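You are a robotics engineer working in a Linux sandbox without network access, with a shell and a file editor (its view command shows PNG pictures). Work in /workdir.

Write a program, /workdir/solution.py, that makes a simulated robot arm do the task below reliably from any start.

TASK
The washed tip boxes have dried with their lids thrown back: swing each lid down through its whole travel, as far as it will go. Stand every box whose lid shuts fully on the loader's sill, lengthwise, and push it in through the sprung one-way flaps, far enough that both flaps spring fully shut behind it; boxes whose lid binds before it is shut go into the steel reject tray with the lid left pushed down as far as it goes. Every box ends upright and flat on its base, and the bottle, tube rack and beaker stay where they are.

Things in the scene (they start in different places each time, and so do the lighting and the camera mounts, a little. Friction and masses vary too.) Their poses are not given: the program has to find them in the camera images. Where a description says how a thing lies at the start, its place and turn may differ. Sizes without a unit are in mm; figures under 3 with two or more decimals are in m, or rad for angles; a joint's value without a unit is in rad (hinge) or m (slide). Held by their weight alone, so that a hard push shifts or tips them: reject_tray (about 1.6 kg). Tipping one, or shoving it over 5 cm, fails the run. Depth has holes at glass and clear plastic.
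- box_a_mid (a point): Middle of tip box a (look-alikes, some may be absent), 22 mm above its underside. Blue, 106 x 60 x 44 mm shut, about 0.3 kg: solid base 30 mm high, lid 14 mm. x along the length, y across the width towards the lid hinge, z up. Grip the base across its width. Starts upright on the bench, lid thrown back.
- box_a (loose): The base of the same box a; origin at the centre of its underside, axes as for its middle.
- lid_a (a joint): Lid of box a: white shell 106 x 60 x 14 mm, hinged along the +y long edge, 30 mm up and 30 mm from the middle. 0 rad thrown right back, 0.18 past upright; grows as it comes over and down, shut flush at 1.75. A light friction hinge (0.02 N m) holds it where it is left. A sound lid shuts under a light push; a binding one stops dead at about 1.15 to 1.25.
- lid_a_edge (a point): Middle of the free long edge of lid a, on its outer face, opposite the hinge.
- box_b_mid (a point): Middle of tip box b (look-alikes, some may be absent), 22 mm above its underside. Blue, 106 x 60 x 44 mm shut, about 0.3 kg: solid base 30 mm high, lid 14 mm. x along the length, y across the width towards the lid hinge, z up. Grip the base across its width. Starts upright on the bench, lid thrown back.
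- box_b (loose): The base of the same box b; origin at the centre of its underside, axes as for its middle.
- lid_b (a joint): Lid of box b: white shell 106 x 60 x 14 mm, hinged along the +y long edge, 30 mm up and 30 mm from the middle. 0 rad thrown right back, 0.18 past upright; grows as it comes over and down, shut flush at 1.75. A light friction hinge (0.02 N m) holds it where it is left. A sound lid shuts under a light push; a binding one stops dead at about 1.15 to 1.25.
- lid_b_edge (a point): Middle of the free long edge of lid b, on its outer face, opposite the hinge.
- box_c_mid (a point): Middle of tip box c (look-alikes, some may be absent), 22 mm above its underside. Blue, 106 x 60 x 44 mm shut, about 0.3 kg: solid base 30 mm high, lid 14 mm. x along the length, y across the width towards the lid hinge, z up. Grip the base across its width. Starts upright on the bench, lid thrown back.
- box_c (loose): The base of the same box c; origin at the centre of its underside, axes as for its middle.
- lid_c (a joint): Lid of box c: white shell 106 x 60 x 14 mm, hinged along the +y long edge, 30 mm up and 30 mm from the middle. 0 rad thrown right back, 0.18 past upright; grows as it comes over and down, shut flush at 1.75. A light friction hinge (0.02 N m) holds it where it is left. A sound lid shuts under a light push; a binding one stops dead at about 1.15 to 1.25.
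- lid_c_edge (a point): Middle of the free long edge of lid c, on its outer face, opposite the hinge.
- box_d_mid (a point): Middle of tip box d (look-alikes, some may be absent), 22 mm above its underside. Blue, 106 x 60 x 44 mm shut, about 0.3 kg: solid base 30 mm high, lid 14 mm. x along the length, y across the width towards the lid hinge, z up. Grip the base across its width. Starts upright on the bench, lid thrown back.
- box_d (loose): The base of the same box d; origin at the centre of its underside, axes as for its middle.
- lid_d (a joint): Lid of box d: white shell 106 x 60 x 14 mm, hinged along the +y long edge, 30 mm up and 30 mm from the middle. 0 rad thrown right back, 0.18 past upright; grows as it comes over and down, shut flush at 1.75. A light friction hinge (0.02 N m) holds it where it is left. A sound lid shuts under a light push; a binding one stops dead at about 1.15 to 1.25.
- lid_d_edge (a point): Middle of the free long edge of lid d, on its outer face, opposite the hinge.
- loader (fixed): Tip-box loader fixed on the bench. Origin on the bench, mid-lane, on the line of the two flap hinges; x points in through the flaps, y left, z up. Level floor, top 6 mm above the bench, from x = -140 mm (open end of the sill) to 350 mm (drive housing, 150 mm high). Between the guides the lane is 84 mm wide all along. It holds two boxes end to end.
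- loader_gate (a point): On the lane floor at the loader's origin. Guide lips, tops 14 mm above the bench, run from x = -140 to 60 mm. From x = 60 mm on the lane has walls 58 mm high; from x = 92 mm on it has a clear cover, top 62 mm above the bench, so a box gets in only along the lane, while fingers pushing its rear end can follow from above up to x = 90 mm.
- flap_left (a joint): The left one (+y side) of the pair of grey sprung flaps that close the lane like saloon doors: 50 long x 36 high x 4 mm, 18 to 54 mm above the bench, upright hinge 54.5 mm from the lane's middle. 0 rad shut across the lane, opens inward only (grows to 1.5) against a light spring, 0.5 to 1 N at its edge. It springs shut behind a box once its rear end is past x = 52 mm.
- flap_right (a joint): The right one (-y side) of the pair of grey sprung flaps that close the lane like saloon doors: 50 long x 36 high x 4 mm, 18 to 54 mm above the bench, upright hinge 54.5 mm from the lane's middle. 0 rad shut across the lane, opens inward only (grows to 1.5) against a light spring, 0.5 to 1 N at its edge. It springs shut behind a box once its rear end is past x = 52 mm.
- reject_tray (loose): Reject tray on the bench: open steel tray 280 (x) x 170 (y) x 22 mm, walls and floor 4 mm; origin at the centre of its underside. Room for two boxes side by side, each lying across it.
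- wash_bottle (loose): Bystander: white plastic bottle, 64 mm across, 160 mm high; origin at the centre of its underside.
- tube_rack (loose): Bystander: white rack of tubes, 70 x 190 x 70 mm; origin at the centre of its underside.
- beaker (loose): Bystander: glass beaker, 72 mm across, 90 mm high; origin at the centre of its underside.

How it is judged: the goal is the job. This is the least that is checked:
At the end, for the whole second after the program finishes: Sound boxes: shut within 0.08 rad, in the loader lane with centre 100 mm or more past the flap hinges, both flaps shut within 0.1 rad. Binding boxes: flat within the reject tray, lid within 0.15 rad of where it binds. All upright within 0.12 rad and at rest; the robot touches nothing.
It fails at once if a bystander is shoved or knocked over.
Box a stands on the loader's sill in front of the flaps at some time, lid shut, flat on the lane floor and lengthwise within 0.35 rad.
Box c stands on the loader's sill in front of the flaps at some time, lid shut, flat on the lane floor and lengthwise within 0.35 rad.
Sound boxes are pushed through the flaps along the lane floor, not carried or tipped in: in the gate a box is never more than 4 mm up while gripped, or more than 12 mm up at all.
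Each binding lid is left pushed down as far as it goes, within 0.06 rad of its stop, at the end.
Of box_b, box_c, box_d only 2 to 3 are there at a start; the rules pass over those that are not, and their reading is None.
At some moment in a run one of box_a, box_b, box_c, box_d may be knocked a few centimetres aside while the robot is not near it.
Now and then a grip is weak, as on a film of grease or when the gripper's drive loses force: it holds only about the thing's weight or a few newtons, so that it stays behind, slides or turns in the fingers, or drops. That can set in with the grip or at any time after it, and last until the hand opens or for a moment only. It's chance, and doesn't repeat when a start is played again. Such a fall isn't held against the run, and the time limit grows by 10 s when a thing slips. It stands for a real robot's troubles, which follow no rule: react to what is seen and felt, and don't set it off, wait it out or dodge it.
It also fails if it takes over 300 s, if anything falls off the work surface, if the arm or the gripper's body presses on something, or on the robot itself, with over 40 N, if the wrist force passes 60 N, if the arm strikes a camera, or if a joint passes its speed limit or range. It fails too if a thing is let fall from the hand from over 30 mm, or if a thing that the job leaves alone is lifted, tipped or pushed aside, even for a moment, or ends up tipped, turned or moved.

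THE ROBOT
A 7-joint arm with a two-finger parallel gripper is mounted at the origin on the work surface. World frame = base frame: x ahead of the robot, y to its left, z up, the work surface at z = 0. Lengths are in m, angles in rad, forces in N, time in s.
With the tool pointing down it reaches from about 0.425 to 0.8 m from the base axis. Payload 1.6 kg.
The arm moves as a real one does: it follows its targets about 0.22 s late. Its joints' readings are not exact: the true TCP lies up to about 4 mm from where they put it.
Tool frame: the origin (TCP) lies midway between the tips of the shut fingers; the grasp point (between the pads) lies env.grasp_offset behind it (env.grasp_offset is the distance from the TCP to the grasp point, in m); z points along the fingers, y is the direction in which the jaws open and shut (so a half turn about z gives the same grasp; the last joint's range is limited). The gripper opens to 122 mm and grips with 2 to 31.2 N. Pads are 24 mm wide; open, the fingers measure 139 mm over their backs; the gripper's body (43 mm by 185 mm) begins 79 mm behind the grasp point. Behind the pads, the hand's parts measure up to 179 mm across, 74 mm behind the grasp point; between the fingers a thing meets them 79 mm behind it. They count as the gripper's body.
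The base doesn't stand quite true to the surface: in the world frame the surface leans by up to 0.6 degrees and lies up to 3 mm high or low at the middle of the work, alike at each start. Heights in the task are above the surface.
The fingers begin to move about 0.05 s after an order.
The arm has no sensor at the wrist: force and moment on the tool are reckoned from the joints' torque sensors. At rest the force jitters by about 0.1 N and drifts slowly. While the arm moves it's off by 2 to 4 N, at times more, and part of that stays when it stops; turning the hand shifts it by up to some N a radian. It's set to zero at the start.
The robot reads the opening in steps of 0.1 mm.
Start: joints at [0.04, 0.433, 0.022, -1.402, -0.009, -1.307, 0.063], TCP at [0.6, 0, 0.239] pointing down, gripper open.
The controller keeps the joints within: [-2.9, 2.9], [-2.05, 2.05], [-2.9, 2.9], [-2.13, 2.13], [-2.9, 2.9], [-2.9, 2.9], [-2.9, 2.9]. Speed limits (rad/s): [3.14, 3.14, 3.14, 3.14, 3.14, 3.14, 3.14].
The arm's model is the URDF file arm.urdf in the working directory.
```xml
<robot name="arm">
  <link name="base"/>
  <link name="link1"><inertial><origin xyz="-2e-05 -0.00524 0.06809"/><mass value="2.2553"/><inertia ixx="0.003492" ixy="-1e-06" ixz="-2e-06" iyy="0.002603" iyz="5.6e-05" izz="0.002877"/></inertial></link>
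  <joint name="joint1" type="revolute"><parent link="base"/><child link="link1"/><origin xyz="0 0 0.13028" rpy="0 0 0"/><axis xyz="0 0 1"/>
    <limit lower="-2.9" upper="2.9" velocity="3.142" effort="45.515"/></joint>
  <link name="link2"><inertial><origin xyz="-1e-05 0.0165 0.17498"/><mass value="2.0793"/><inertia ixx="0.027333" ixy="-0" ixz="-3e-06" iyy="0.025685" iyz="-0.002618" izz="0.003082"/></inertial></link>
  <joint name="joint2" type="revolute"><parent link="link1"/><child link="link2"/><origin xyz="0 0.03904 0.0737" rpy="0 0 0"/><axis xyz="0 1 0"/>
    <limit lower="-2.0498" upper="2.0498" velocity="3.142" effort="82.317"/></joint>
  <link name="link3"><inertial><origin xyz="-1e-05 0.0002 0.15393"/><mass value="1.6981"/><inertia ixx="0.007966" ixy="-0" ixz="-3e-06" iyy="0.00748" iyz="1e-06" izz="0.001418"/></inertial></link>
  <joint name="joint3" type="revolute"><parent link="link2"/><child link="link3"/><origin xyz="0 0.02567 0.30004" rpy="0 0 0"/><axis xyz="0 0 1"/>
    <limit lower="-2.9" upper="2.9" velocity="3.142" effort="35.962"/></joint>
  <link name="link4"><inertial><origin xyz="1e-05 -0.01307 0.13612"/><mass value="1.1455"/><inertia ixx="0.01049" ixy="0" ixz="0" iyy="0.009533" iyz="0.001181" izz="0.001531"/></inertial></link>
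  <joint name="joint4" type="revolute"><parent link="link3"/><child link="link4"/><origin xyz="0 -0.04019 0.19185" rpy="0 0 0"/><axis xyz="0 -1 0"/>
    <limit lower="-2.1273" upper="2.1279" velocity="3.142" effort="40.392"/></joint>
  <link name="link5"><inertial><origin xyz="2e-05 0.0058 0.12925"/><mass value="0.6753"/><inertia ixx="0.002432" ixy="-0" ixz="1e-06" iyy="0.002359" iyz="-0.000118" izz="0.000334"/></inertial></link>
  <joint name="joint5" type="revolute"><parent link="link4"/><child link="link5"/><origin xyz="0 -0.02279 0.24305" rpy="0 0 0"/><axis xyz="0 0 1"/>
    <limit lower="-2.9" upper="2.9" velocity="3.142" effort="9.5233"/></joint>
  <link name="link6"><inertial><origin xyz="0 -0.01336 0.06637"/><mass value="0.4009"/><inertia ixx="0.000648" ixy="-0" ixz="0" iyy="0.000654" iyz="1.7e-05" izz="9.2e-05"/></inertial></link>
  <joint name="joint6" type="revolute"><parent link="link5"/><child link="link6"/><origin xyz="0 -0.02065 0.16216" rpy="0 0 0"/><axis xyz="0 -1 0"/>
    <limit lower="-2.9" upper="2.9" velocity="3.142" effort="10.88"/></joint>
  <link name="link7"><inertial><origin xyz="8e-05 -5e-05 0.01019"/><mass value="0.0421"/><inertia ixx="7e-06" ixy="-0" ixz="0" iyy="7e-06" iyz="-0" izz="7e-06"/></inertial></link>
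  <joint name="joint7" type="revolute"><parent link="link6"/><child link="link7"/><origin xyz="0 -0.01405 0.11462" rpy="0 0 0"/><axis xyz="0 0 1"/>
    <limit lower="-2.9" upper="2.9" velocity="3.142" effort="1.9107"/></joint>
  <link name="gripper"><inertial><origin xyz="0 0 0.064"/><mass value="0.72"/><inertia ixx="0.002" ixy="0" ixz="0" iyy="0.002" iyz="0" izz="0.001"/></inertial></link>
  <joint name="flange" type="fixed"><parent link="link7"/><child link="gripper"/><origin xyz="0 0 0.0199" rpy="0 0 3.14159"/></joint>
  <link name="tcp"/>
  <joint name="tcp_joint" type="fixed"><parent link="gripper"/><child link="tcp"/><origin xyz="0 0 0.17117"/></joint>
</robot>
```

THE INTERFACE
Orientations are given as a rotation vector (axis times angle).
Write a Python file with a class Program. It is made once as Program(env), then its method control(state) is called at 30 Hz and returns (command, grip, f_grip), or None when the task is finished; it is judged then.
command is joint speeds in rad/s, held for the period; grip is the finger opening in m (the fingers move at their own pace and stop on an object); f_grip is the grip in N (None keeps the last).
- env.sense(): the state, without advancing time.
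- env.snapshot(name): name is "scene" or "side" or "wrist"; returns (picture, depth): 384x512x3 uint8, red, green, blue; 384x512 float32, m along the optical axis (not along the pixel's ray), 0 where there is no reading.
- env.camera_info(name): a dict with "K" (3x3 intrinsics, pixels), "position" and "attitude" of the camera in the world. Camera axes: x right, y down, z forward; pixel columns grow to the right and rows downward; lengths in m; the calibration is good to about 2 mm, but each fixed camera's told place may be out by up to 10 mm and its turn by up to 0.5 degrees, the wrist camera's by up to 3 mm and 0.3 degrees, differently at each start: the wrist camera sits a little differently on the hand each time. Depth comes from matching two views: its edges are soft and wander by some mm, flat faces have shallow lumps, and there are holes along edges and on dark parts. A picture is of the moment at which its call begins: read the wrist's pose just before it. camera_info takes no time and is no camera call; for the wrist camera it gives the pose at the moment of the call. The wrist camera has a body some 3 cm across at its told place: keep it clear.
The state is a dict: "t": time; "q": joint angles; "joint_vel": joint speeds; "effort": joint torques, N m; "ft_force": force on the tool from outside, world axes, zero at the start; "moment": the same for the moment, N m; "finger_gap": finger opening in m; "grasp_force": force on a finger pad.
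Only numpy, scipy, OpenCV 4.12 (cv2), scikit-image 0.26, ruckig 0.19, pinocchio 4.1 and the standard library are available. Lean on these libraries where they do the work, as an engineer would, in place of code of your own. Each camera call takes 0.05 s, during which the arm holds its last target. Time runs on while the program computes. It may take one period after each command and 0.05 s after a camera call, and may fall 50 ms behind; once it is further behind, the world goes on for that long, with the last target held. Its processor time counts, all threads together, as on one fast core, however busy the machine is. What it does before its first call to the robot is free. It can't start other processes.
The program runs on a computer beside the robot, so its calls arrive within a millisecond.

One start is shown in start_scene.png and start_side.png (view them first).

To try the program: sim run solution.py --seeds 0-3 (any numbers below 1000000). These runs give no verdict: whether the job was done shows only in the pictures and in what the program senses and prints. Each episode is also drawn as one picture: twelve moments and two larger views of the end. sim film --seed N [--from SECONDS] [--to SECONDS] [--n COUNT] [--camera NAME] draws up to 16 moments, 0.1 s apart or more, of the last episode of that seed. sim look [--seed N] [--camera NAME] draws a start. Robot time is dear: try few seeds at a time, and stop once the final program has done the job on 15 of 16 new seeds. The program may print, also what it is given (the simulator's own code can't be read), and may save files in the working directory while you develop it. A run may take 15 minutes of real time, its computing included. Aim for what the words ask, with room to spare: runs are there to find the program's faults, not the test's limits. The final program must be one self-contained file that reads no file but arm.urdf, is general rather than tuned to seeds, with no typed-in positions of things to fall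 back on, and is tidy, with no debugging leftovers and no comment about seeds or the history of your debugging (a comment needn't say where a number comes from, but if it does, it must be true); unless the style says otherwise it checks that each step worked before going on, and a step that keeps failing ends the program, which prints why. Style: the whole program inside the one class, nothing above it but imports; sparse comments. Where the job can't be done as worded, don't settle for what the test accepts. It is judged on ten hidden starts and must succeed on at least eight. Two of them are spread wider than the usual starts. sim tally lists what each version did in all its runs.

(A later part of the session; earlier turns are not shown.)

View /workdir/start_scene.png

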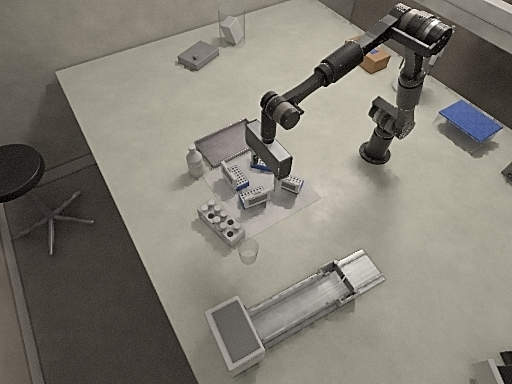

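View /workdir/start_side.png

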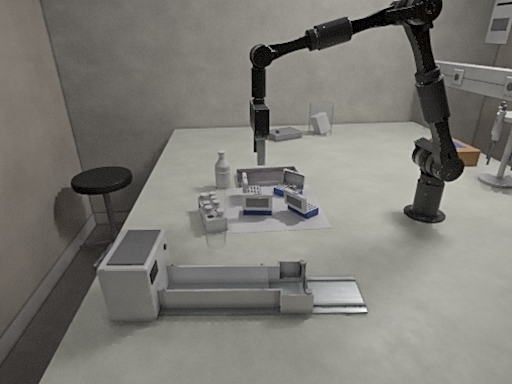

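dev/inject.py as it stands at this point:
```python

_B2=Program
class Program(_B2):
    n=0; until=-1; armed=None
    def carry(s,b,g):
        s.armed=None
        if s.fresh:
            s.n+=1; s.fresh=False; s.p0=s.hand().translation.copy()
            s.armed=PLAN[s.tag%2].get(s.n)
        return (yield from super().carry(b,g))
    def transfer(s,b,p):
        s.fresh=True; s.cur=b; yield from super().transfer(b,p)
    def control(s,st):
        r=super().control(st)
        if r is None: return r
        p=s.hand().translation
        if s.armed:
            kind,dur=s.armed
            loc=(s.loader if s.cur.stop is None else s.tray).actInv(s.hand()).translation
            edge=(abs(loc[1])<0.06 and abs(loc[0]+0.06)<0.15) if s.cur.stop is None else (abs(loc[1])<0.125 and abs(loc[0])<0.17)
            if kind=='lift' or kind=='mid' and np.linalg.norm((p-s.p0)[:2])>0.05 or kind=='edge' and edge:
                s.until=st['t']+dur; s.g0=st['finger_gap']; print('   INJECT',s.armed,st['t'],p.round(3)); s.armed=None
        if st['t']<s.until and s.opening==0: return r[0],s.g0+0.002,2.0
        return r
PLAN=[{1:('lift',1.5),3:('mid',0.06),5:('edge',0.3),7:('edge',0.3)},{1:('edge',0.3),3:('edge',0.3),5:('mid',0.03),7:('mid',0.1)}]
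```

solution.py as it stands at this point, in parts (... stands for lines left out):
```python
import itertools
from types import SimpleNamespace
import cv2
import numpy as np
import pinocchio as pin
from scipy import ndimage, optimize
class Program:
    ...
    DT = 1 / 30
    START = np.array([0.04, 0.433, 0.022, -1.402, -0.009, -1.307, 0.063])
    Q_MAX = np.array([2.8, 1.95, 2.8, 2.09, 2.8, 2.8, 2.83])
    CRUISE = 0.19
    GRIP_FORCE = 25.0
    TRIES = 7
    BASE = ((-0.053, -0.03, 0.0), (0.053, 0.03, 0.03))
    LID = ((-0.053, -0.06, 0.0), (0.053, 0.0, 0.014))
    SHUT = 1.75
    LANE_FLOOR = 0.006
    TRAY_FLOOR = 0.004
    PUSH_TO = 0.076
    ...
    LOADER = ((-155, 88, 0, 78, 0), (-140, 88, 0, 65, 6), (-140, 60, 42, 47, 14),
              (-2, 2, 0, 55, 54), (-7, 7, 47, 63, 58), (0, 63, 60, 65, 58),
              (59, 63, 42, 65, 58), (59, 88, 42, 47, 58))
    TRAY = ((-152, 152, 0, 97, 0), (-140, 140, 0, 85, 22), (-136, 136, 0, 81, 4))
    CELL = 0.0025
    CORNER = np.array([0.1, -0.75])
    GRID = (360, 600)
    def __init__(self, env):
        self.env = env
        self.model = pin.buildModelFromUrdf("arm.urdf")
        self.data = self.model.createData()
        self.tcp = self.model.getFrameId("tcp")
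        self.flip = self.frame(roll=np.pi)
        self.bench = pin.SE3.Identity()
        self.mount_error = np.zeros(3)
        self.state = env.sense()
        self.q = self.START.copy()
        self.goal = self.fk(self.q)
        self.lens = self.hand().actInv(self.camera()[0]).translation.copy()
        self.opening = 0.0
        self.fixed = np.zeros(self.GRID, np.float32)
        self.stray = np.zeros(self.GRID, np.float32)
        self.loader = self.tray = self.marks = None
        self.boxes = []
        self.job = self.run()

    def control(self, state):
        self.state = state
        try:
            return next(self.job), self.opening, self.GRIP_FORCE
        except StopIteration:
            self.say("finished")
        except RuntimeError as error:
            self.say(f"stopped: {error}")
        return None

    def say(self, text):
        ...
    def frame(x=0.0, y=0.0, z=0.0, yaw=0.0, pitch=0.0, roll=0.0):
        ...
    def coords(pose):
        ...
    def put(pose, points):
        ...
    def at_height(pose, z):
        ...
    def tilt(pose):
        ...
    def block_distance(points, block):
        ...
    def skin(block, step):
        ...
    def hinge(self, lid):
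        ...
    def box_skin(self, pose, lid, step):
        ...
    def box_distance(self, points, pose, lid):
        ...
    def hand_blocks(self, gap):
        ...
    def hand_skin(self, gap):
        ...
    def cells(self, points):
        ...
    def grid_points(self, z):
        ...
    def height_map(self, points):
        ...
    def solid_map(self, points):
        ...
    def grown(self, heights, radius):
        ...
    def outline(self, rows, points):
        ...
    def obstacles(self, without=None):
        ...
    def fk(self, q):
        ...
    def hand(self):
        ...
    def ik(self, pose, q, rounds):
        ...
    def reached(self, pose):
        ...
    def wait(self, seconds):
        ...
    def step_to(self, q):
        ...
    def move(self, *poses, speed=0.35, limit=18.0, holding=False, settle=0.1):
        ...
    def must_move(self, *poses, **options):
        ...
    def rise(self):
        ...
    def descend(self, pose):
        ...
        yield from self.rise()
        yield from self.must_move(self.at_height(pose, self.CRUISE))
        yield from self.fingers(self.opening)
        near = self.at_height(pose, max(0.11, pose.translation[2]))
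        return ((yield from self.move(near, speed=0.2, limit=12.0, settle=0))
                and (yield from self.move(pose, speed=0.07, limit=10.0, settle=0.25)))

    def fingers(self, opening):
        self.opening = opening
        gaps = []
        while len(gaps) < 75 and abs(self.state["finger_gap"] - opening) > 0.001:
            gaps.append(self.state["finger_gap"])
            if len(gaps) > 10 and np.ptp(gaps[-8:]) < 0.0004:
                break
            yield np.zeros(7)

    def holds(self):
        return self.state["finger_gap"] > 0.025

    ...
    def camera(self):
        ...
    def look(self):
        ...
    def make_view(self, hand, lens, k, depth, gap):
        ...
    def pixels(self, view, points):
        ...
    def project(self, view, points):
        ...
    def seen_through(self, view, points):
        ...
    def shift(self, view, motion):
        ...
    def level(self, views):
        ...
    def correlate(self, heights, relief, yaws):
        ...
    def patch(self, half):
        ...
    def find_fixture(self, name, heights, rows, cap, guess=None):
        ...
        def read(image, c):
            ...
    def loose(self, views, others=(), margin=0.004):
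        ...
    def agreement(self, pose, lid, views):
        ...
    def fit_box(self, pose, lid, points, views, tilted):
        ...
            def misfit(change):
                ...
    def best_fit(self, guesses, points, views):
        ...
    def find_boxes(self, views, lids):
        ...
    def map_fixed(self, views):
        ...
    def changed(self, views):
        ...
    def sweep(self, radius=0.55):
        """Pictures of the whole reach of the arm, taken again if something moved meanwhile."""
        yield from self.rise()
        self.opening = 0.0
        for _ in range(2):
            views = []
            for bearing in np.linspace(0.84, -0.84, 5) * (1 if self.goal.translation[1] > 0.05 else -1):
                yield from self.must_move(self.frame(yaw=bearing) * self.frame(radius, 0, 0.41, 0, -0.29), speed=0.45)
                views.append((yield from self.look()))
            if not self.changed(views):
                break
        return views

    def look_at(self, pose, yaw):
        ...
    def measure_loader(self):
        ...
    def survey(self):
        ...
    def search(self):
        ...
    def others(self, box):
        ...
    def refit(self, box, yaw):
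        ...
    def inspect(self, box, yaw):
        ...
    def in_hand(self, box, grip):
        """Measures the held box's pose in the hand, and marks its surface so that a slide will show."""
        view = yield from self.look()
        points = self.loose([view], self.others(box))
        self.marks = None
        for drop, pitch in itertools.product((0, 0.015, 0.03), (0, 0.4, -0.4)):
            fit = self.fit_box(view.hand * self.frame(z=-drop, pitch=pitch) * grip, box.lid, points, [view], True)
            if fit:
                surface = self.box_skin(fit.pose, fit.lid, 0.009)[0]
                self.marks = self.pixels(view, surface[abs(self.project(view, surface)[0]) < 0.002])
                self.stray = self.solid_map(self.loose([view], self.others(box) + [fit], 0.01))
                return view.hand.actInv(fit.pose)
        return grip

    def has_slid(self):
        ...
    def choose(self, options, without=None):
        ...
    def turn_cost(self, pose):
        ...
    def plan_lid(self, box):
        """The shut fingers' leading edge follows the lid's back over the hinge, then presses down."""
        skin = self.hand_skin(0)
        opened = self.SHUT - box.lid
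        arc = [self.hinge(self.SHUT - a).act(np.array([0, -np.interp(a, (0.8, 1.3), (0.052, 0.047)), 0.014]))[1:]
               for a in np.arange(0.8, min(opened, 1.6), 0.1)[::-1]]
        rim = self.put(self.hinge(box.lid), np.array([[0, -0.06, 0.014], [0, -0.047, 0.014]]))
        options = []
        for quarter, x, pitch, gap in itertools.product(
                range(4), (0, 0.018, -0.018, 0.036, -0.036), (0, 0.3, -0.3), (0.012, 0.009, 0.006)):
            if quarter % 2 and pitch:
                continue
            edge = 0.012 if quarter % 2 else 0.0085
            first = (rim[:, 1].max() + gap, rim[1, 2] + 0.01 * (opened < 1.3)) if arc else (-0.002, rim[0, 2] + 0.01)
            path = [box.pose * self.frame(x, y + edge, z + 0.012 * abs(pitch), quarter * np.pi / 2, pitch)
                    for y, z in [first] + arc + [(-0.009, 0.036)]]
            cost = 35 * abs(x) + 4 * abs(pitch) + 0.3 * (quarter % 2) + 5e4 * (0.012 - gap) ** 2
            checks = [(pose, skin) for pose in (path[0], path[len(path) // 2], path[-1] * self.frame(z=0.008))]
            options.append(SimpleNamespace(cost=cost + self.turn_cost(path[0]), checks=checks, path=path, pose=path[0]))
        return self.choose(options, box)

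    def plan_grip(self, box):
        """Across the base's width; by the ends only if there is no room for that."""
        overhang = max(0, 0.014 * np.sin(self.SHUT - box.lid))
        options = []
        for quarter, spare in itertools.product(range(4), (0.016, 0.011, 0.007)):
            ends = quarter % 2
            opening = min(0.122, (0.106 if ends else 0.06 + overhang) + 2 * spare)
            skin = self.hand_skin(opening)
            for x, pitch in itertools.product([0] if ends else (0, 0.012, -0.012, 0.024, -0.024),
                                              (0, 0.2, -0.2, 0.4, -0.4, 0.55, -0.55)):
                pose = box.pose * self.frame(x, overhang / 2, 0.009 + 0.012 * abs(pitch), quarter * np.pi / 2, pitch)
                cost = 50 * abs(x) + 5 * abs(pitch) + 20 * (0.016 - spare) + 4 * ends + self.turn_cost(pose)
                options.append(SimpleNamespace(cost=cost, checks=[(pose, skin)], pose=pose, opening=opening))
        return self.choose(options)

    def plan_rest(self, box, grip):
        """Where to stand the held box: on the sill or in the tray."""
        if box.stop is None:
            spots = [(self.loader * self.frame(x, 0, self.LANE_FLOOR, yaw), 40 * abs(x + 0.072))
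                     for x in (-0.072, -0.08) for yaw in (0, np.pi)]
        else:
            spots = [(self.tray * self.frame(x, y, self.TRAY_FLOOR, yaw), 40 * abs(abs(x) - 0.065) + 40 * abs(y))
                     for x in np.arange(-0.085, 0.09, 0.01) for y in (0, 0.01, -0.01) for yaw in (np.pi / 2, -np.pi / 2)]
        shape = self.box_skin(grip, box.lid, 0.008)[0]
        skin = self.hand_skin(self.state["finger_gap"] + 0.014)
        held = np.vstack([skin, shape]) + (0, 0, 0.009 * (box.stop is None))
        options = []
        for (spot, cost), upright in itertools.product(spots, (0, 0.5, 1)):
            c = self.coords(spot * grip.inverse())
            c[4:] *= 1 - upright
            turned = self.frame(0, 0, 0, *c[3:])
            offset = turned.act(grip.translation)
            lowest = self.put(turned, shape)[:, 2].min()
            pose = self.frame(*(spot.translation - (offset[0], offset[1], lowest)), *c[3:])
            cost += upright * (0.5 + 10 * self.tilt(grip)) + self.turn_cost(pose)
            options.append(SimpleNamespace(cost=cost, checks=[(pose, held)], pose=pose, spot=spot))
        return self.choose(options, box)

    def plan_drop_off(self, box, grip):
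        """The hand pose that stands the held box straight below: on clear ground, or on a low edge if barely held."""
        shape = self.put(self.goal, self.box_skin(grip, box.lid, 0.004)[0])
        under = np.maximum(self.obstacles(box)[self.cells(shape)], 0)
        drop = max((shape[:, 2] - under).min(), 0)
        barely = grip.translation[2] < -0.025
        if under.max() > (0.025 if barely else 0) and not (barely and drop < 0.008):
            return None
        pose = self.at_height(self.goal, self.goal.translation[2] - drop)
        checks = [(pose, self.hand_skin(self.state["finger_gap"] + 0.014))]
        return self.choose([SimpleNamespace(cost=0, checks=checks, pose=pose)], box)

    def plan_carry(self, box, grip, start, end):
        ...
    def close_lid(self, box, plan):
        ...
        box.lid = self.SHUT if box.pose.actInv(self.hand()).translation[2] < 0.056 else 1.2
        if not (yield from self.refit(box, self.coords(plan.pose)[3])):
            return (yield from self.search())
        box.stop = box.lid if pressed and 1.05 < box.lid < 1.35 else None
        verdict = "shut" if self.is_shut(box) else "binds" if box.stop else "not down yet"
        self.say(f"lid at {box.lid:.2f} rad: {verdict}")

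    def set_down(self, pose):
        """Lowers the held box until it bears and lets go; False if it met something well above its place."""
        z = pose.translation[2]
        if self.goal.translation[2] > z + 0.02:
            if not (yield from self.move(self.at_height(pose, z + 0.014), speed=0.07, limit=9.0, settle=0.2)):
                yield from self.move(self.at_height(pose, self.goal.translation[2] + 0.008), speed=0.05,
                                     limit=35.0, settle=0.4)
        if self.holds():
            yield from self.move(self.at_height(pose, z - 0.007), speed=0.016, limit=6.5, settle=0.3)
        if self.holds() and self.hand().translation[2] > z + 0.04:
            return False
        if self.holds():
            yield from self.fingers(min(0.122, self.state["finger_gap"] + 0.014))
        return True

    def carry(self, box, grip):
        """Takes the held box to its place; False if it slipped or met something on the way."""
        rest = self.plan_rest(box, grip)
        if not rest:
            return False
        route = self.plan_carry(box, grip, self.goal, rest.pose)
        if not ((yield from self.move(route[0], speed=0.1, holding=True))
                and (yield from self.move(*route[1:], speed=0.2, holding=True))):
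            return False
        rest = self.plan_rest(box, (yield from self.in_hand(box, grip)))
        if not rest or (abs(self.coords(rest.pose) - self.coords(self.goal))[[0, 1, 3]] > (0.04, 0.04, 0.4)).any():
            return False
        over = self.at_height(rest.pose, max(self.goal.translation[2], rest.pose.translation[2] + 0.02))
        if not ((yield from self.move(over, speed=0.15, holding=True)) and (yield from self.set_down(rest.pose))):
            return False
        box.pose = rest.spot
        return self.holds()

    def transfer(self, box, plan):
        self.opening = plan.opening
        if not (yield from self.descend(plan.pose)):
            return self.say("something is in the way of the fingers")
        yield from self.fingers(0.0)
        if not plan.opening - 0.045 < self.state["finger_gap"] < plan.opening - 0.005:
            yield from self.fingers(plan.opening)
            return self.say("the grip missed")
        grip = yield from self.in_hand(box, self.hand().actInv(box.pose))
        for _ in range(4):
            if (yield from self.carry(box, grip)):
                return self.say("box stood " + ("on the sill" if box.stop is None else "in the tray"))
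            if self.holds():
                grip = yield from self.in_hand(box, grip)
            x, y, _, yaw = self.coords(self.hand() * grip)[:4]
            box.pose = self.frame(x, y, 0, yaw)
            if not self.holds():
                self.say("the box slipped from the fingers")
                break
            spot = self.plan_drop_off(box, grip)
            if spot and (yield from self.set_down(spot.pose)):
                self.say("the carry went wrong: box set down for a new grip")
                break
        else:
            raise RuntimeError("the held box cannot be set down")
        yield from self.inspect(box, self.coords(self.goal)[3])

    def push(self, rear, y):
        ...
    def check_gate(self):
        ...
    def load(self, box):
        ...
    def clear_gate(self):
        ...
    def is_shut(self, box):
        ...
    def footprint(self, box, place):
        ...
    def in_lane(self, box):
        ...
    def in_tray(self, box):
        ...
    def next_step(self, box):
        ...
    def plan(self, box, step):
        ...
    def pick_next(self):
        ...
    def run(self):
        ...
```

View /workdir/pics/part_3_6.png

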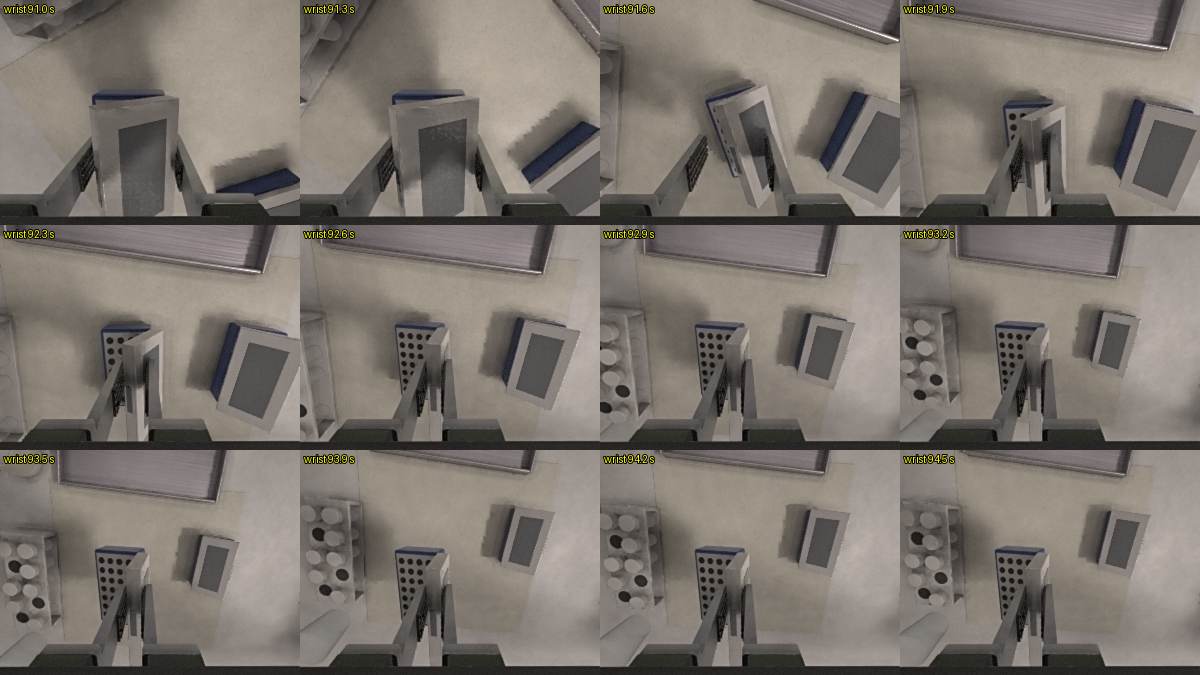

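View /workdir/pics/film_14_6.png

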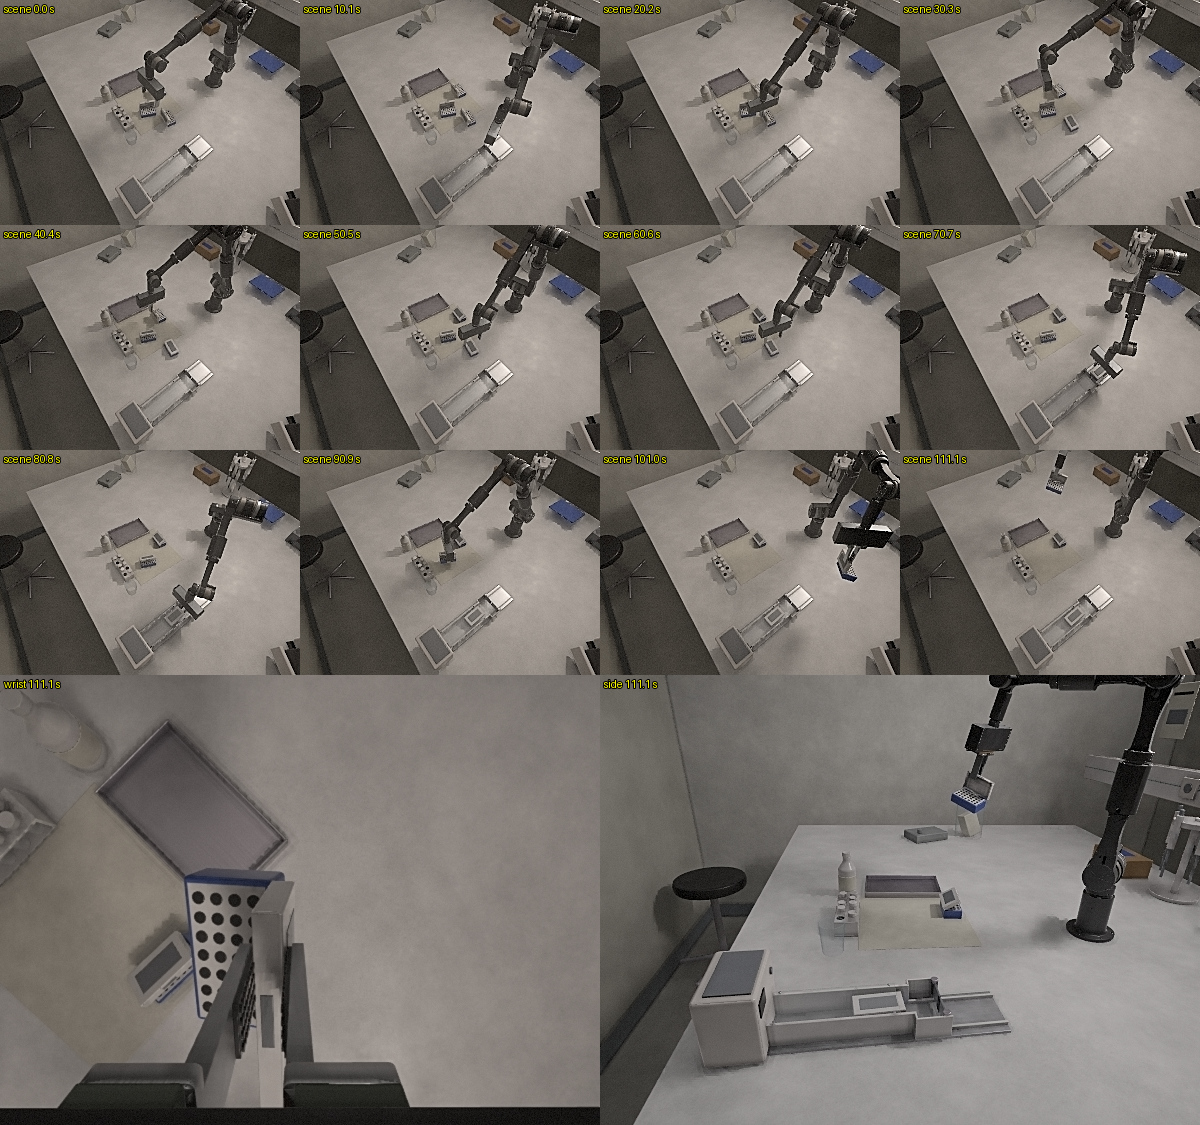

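```bash
cd /workdir; python - <<'E'
s=open('solution.py').read()
def rep(a,b):
    global s
    assert s.count(a)==1,a
    s=s.replace(a,b)
def between(a,b,new):
    global s
    i=s.index(a); j=s.index(b,i); s=s[:i]+new+s[j:]
rep("        self.opening = 0.0\n        self.fixed","        self.opening, self.force = 0.0, self.GRIP_FORCE\n        self.fixed")
rep("self.opening, self.GRIP_FORCE\n        except","self.opening, self.force\n        except")
rep('''    def fingers(self, opening):
        self.opening = opening
''','''    def fingers(self, opening, force=GRIP_FORCE):
        self.opening, self.force = opening, force
''')
rep('''        return self.state["finger_gap"] > 0.025
''','''        return self.state["finger_gap"] > self.opening + 0.003

    def release(self):
        """Opens gently, and draws back a little if the fingers' backs meet something."""
        held = self.state["finger_gap"]
        yield from self.fingers(min(0.122, held + 0.014), 5.0)
        if self.state["finger_gap"] < held + 0.002:
            raise RuntimeError("the fingers have no room to open")
        if self.state["finger_gap"] < self.opening - 0.002:
            yield from self.fingers(self.state["finger_gap"] - 0.002, 5.0)
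''')
rep("(0, 0.015, 0.03), (0, 0.4","(0, 0.015, 0.03, 0.045), (0, 0.4")
rep('''        options = []
        for quarter, spare in''','''        height = 0.015 if self.is_shut(box) else 0.009  # on the sill the tips must clear the guide lips
        options = []
        for quarter, spare in''')
rep('''            opening = min(0.122, (0.106 if ends else 0.06 + overhang) + 2 * spare)
''','''            width = 0.106 if ends else 0.06
            opening = min(0.122, width + overhang + 2 * spare)
''')
rep("overhang / 2, 0.009 + 0.012","overhang / 2, height + 0.012")
rep("options.append(SimpleNamespace(cost=cost, checks=[(pose, skin)], pose=pose, opening=opening))","options.append(SimpleNamespace(cost=cost, checks=[(pose, skin)], pose=pose,\n                                               opening=opening, width=width))")
rep('''        skin = self.hand_skin(self.state["finger_gap"] + 0.014)
        held = np.vstack([skin, shape]) + (0, 0, 0.009 * (box.stop is None))
''','''        held = np.vstack([self.hand_skin(self.state["finger_gap"] + 0.014), shape])
''')
rep('''                     for x in np.arange(-0.085, 0.09, 0.01) for y in (0, 0.01, -0.01) for yaw in (np.pi / 2, -np.pi / 2)]''',
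'''                     for x in np.arange(-0.085, 0.09, 0.01) for y in (0, 0.01, -0.01)
                     for yaw in (np.pi / 2, -np.pi / 2)]''')
rep("grip.translation[2] < -0.025","grip.translation[2] < -0.027")
between("    def set_down","    def carry",'''    def set_down(self, pose, slack):
        """Lowers the held box until it bears and lets go; False if it bears more than the slack too high."""
        z = pose.translation[2]
        self.marks = None
        if self.goal.translation[2] > z + 0.02 and not (
                yield from self.move(self.at_height(pose, z + 0.014), speed=0.07, limit=9.0, holding=True, settle=0.2)):
            back = self.at_height(pose, self.goal.translation[2] + 0.008)
            yield from self.move(back, speed=0.05, limit=35.0, settle=0.4)
        if self.holds():
            yield from self.move(self.at_height(pose, z - 0.007), speed=0.016, limit=6.5, holding=True, settle=0.3)
        if self.holds():
            if self.hand().translation[2] > z + slack:
                return False
            yield from self.release()
        return True

''')
rep('''        if not ((yield from self.move(over, speed=0.15, holding=True)) and (yield from self.set_down(rest.pose))):
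            return False
        box.pose = rest.spot
        return self.holds()
''','''        box.pose = rest.spot
        return (yield from self.move(over, speed=0.15, holding=True)) and (yield from self.set_down(rest.pose, 0.025))
''')
rep('''        yield from self.fingers(0.0)
        if not plan.opening - 0.045 < self.state["finger_gap"] < plan.opening - 0.005:
''','''        # Only a little past the box's width, so that the fingers don't snap onto its lid should it fall.
        yield from self.fingers(plan.width - 0.012)
        if not -0.005 < self.state["finger_gap"] - plan.width < 0.012:
''')
rep("self.set_down(spot.pose)","self.set_down(spot.pose, 0.07)")
open('solution.py','w').write(s)
s=open('dev/inject.py').read()
s=s.replace("st['t']<s.until and s.opening==0","st['t']<s.until and s.opening<0.05")
open('dev/inject.py','w').write(s)
s=open('dev/patch.py').read()
s=s.replace("    def control(s,st):","""    def plan_rest(s,b,g):
        r=super().plan_rest(b,g); print('   rest',r and round(r.cost,2),round(s.state['grasp_force'],1)); return r
    def control(s,st):""")
open('dev/patch.py','w').write(s)
E
awk 'length>120' solution.py
cat solution.py dev/patch.py dev/inject.py > dev/di.py
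sim run dev/di.py --seeds 4-7
```

```text
seed 4: ran (154.07 s, 7.93 s of it while the program computed)
  peaks (forces smoothed over 0.04 s; joint_speed as a share of its limit): {'wrist_N': 14.27, 'joint_speed': 0.56}
  printed:
    tag 971595
     12.5 s  found the loader, the tray and 3 boxes
       mount [-0.0011 -0.0003  0.    ] [ 0.52   0.258  0.    -0.073  0.     0.   ] [ 0.436 -0.499  0.    -3.246 -0.     0.   ] [([0.466, -0.062, 0.801], 0.21, 0.71), ([0.432, -0.223, 2.641], 0.31, 0.68), ([0.621, 0.057, -1.295], 0.15, 0.85)]
       lid 0.14 [ 0.     0.065  0.077  0.    -0.     0.   ]
     26.9 s  lid at 1.75 rad: shut
       lid 0.13 [ 0.     0.063  0.078  0.    -0.     0.   ]
     38.3 s  lid at 1.75 rad: shut
       lid 0.01 [ 0.     0.061  0.078  3.142 -0.     0.   ]
     47.4 s  lid at 1.16 rad: binds
       grip 0.0 0.1 [ 0.     0.004  0.009  3.142 -0.     0.   ]
       inhand 84 [ 0.001  0.002 -0.009  3.146 -0.005  0.009] 0.0663
       rest 0.19 25.0
       INJECT ('edge', 0.3) 55.4 [ 0.401 -0.371  0.06 ]
       slid at 55.6667
     56.0 s  the box slipped from the fingers
     58.2 s  a box has moved: searching
       lid 0.19 [-0.     0.007  0.085  0.     0.    -0.   ]
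     76.1 s  lid at 1.16 rad: binds
       grip 0.2 0.1 [-0.     0.004  0.009  0.    -0.    -0.   ]
       inhand 105 [-0.001 -0.003 -0.008  0.005 -0.001  0.017] 0.0662
       rest 0.25 25.0
       inhand 95 [-0.001 -0.003 -0.008  0.008  0.001  0.014] 0.0662
       rest 0.23 25.0
     87.8 s  box stood in the tray
       grip 0.18 0.092 [-0.     0.     0.015  0.    -0.     0.   ]
       inhand 93 [ 0.001  0.    -0.014  0.029  0.005  0.005] 0.0601
       rest 1.06 24.9
       INJECT ('edge', 0.3) 99.4917 [0.436 0.214 0.063]
       slid at 99.7583
    100.1 s  the box slipped from the fingers
       lid 0.08 [-0.     0.006  0.062  0.    -0.     0.   ]
    109.7 s  lid at 1.62 rad: not down yet
       lid 0.08 [-0.     0.006  0.061  0.    -0.     0.   ]
    116.9 s  lid at 1.62 rad: not down yet
       lid 0.08 [-0.     0.007  0.061  0.    -0.     0.   ]
    124.0 s  lid at 1.62 rad: not down yet
       lid 0.08 [ 0.     0.006  0.062  0.    -0.     0.   ]
    131.2 s  lid at 1.62 rad: not down yet
       lid 0.08 [-0.     0.007  0.062  0.    -0.     0.   ]
    138.3 s  lid at 1.62 rad: not down yet
       lid 0.08 [ 0.     0.006  0.062  0.    -0.     0.   ]
    145.6 s  lid at 1.62 rad: not down yet
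       lid 0.08 [-0.     0.006  0.062  0.    -0.     0.   ]
    152.7 s  lid at 1.62 rad: not down yet
    152.7 s  stopped: a step keeps failing
    left [ 0.015 -0.438 -0.     0.888  0.     0.   ] 1.744 None
    left [ 0.072 -0.759  0.008 -3.319 -0.     0.   ] 1.624 None
    left [-0.065 -0.     0.004 -1.571  0.     0.   ] 1.164 1.1582469887540443
seed 5: ran (164.87 s, 7.28 s of it while the program computed)
  peaks (forces smoothed over 0.04 s; joint_speed as a share of its limit): {'wrist_N': 13.22, 'joint_speed': 0.55}
  printed:
    tag 964154
     12.5 s  found the loader, the tray and 3 boxes
       mount [ 0.0007 -0.0014  0.    ] [ 0.501  0.238  0.     0.005 -0.     0.   ] [ 0.493 -0.459  0.    -0.147  0.     0.   ] [([0.573, -0.043, -0.906], 0.42, 0.79), ([0.46, 0.072, -1.513], 0.39, 0.79), ([0.44, -0.224, 2.187], -0.02, 0.95)]
       lid 0.17 [-0.     0.055  0.079  0.    -0.     0.   ]
     24.6 s  lid at 1.26 rad: binds
       lid 0.09 [-0.     0.053  0.079  0.    -0.     0.   ]
     35.0 s  lid at 1.74 rad: shut
       lid 0.03 [ 0.     0.074  0.074  3.142 -0.     0.   ]
     46.0 s  lid at 1.75 rad: shut
       grip 0.08 0.092 [-0.     0.     0.015  0.    -0.     0.   ]
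       inhand 89 [-0.001  0.    -0.015  0.001 -0.002  0.005] 0.0599
       rest 0.94 25.0
       INJECT ('lift', 1.5) 51.8 [ 0.57  -0.042  0.016]
       slid at 52.6833
       inhand 108 [-0.003 -0.003 -0.054  0.027 -0.003  0.005] 0.0619
     54.2 s  the carry went wrong: box set down for a new grip
       grip 0.08 0.092 [ 0.     0.     0.015  0.    -0.     0.   ]
       inhand 92 [-0.001 -0.    -0.015 -0.003 -0.001  0.002] 0.0599
       rest 0.94 25.0
       inhand 88 [-0.001 -0.    -0.015 -0.002  0.     0.008] 0.0599
       rest 0.85 25.0
     70.3 s  box stood on the sill
       sill [-0.07   0.     0.007  0.006 -0.     0.   ]
     83.2 s  box loaded, flaps shut behind it
       grip 0.05 0.092 [-0.     0.     0.015  3.142 -0.     0.   ]
       inhand 93 [-0.001 -0.    -0.015 -3.152 -0.001  0.011] 0.0599
       rest 0.76 25.0
       INJECT ('mid', 0.06) 92.225 [ 0.434 -0.2    0.116]
     92.8 s  the box slipped from the fingers
       grip 0.03 0.092 [ 0.     0.     0.015 -3.142 -0.     0.   ]
       inhand 94 [-0.001 -0.    -0.014 -3.137 -0.001  0.005] 0.0599
       rest 0.92 24.9
       inhand 93 [-0.001  0.    -0.014  3.153 -0.002  0.01 ] 0.0599
       rest 0.85 24.9
    108.9 s  box stood on the sill
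       sill [-0.071 -0.001  0.007 -3.146 -0.     0.   ]
    121.8 s  box loaded, flaps shut behind it
       grip 0.15 0.099 [-0.     0.003  0.009  3.142 -0.     0.   ]
       inhand 82 [ 0.001  0.001 -0.008  3.144  0.     0.008] 0.0651
       rest 0.23 25.0
       INJECT ('edge', 0.3) 132.1667 [ 0.537 -0.343  0.057]
       slid at 132.4
       inhand 95 [ 0.04   0.022 -0.035  3.536 -0.052 -0.003] 0.0607
    135.3 s  the carry went wrong: box set down for a new grip
       lid 0.2 [ 0.     0.007  0.083  3.142 -0.     0.   ]
    144.9 s  lid at 1.21 rad: binds
       grip 0.2 0.099 [-0.     0.004  0.009  3.142  0.     0.   ]
       inhand 84 [-0.002  0.003 -0.007  3.151  0.004 -0.017] 0.0662
       rest 0.21 24.8
       inhand 84 [-0.002  0.003 -0.007  3.148  0.004 -0.037] 0.0662
       rest 0.21 24.8
    156.2 s  box stood in the tray
    163.5 s  finished
    left [ 0.065 -0.001  0.005 -1.569  0.     0.   ] 1.245 1.208214957240212
seed 6: ran (165.69 s, 8.54 s of it while the program computed)
  peaks (forces smoothed over 0.04 s; joint_speed as a share of its limit): {'wrist_N': 12.49, 'joint_speed': 0.55}
  printed:
    tag 958466
     12.4 s  found the loader, the tray and 3 boxes
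       mount [-0.0016 -0.0011  0.    ] [ 0.546  0.343  0.     0.042 -0.     0.   ] [ 0.549 -0.366  0.    -0.058  0.     0.   ] [([0.5, 0.069, -1.749], 0.36, 0.6), ([0.584, -0.052, 2.761], 0.23, 0.78), ([0.406, -0.159, -1.662], 0.04, 0.63)]
       lid 0.19 [-0.     0.053  0.079  0.    -0.     0.   ]
     27.2 s  lid at 1.75 rad: shut
       lid 0.02 [-0.     0.062  0.078  3.142 -0.     0.   ]
     37.0 s  lid at 1.15 rad: binds
       lid 0.13 [ 0.     0.072  0.075  0.    -0.     0.   ]
     47.0 s  lid at 1.25 rad: binds
       grip 0.2 0.092 [-0.     0.     0.015  0.    -0.     0.   ]
       inhand 98 [ 0.    -0.    -0.015  0.005  0.001  0.008] 0.0599
       rest 0.53 25.0
       INJECT ('lift', 1.5) 52.95 [0.51  0.11  0.016]
       slid at 53.8
       inhand 101 [-0.001 -0.003 -0.052 -0.001  0.002  0.01 ] 0.0619
     55.3 s  the carry went wrong: box set down for a new grip
       grip 0.2 0.092 [-0.     0.     0.015  0.    -0.     0.   ]
       inhand 109 [ 0.     0.    -0.015 -0.002  0.002  0.007] 0.0599
       rest 0.24 25.0
       inhand 98 [ 0.     0.    -0.016  0.003  0.001  0.014] 0.0599
       rest 0.06 25.0
     69.6 s  box stood on the sill
       sill [-0.072 -0.     0.007 -0.006  0.     0.   ]
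     82.5 s  box loaded, flaps shut behind it
       grip 0.03 0.1 [ 0.     0.004  0.009  3.142 -0.     0.   ]
       inhand 99 [ 0.001  0.002 -0.009  3.14  -0.006  0.003] 0.0663
       rest 0.22 25.0
       INJECT ('mid', 0.06) 90.7083 [ 0.569 -0.105  0.06 ]
       slid at 90.9083
     91.3 s  the box slipped from the fingers
       lid 0.12 [-0.     0.007  0.091  3.142 -0.     0.   ]
    101.2 s  lid at 1.15 rad: binds
       grip 0.12 0.1 [-0.     0.004  0.009  3.142 -0.     0.   ]
       inhand 98 [-0.     0.002 -0.009  3.145 -0.004  0.   ] 0.0663
       rest 0.12 25.0
       inhand 96 [-0.     0.002 -0.009  3.141 -0.004 -0.   ] 0.0663
       rest 0.1 25.0
    113.5 s  box stood in the tray
       grip 0.18 0.099 [-0.     0.003  0.009  0.    -0.     0.   ]
       inhand 105 [-0.001 -0.002 -0.009  0.001 -0.006  0.03 ] 0.0649
       rest 0.11 25.0
       INJECT ('edge', 0.3) 123.5333 [ 0.563 -0.247  0.06 ]
       slid at 123.8
    124.2 s  the box slipped from the fingers
    126.4 s  a box has moved: searching
       lid 0.19 [-0.     0.006  0.082  3.142 -0.     0.   ]
    144.5 s  lid at 1.20 rad: binds
       grip 0.19 0.099 [0.    0.004 0.009 3.142 0.    0.   ]
       inhand 98 [ 0.001  0.003 -0.007  3.144 -0.    -0.036] 0.0664
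       rest 0.21 24.8
       inhand 93 [ 0.001  0.003 -0.007  3.141 -0.002 -0.034] 0.0664
       rest 0.21 24.7
    155.8 s  box stood in the tray
    164.3 s  finished
    left [-0.064 -0.002  0.005 -4.708 -0.     0.   ] 1.155 1.1481256523493755
    left [ 0.065 -0.002  0.005 -1.562  0.     0.   ] 1.248 1.200945612488925
seed 7: ran (126.05 s, 8.25 s of it while the program computed)
  peaks (forces smoothed over 0.04 s; joint_speed as a share of its limit): {'wrist_N': 11.82, 'joint_speed': 0.56}
  printed:
    tag 949263
     12.6 s  found the loader, the tray and 3 boxes
       mount [-0.0021  0.0001  0.    ] [ 0.581  0.207  0.    -0.013  0.     0.   ] [ 0.82   0.407  0.     2.352 -0.     0.   ] [([0.431, 0.062, 3.137], 0.25, 0.93), ([0.701, 0.013, 1.89], 0.23, 0.83), ([0.525, -0.138, 1.406], 0.4, 0.67)]
       lid 0.01 [-0.     0.065  0.077  3.142 -0.     0.   ]
     28.0 s  lid at 1.75 rad: shut
       lid 0.17 [ 0.     0.054  0.079  0.    -0.     0.   ]
     39.1 s  lid at 1.75 rad: shut
     40.8 s  a box has moved: searching
       lid 0.19 [-0.     0.062  0.078  0.    -0.     0.   ]
     60.1 s  lid at 1.15 rad: binds
       grip 0.17 0.092 [-0.     0.     0.015  0.    -0.     0.   ]
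       inhand 105 [ 0.002  0.001 -0.014 -0.002  0.005 -0.001] 0.0599
       rest 0.98 24.9
       INJECT ('edge', 0.3) 70.1333 [0.525 0.153 0.101]
       slid at 70.3667
     70.7 s  the box slipped from the fingers
       lid 0.06 [-0.     0.006  0.061  0.    -0.     0.   ]
     80.1 s  lid at 1.62 rad: not down yet
       lid 0.06 [ 0.     0.007  0.061  0.    -0.     0.   ]
     87.5 s  lid at 1.62 rad: not down yet
       lid 0.06 [-0.     0.006  0.062  0.    -0.     0.   ]
     94.9 s  lid at 1.62 rad: not down yet
       lid 0.05 [-0.     0.007  0.062  0.    -0.     0.   ]
    102.4 s  lid at 1.62 rad: not down yet
       lid 0.06 [-0.     0.006  0.061  0.    -0.     0.   ]
    109.8 s  lid at 1.62 rad: not down yet
       lid 0.06 [ 0.     0.007  0.061  0.    -0.     0.   ]
    117.2 s  lid at 1.62 rad: not down yet
       lid 0.05 [-0.     0.006  0.062  0.    -0.     0.   ]
    124.7 s  lid at 1.62 rad: not down yet
    124.7 s  stopped: a step keeps failing
    left [0.041 0.554 0.001 3.959 0.    0.   ] 1.741 None
    left [0.059 0.362 0.009 3.737 0.    0.   ] 1.618 None
    left [-0.194  0.361  0.002 -0.471  0.     0.   ] 1.154 1.1537381738654338
seed 4 drawn, picture: /workdir/pics/film_18_4.png
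seed 5 drawn, picture: /workdir/pics/film_18_5.png
seed 6 drawn, picture: /workdir/pics/film_18_6.png
seed 7 drawn, picture: /workdir/pics/film_18_7.png
4 run
```

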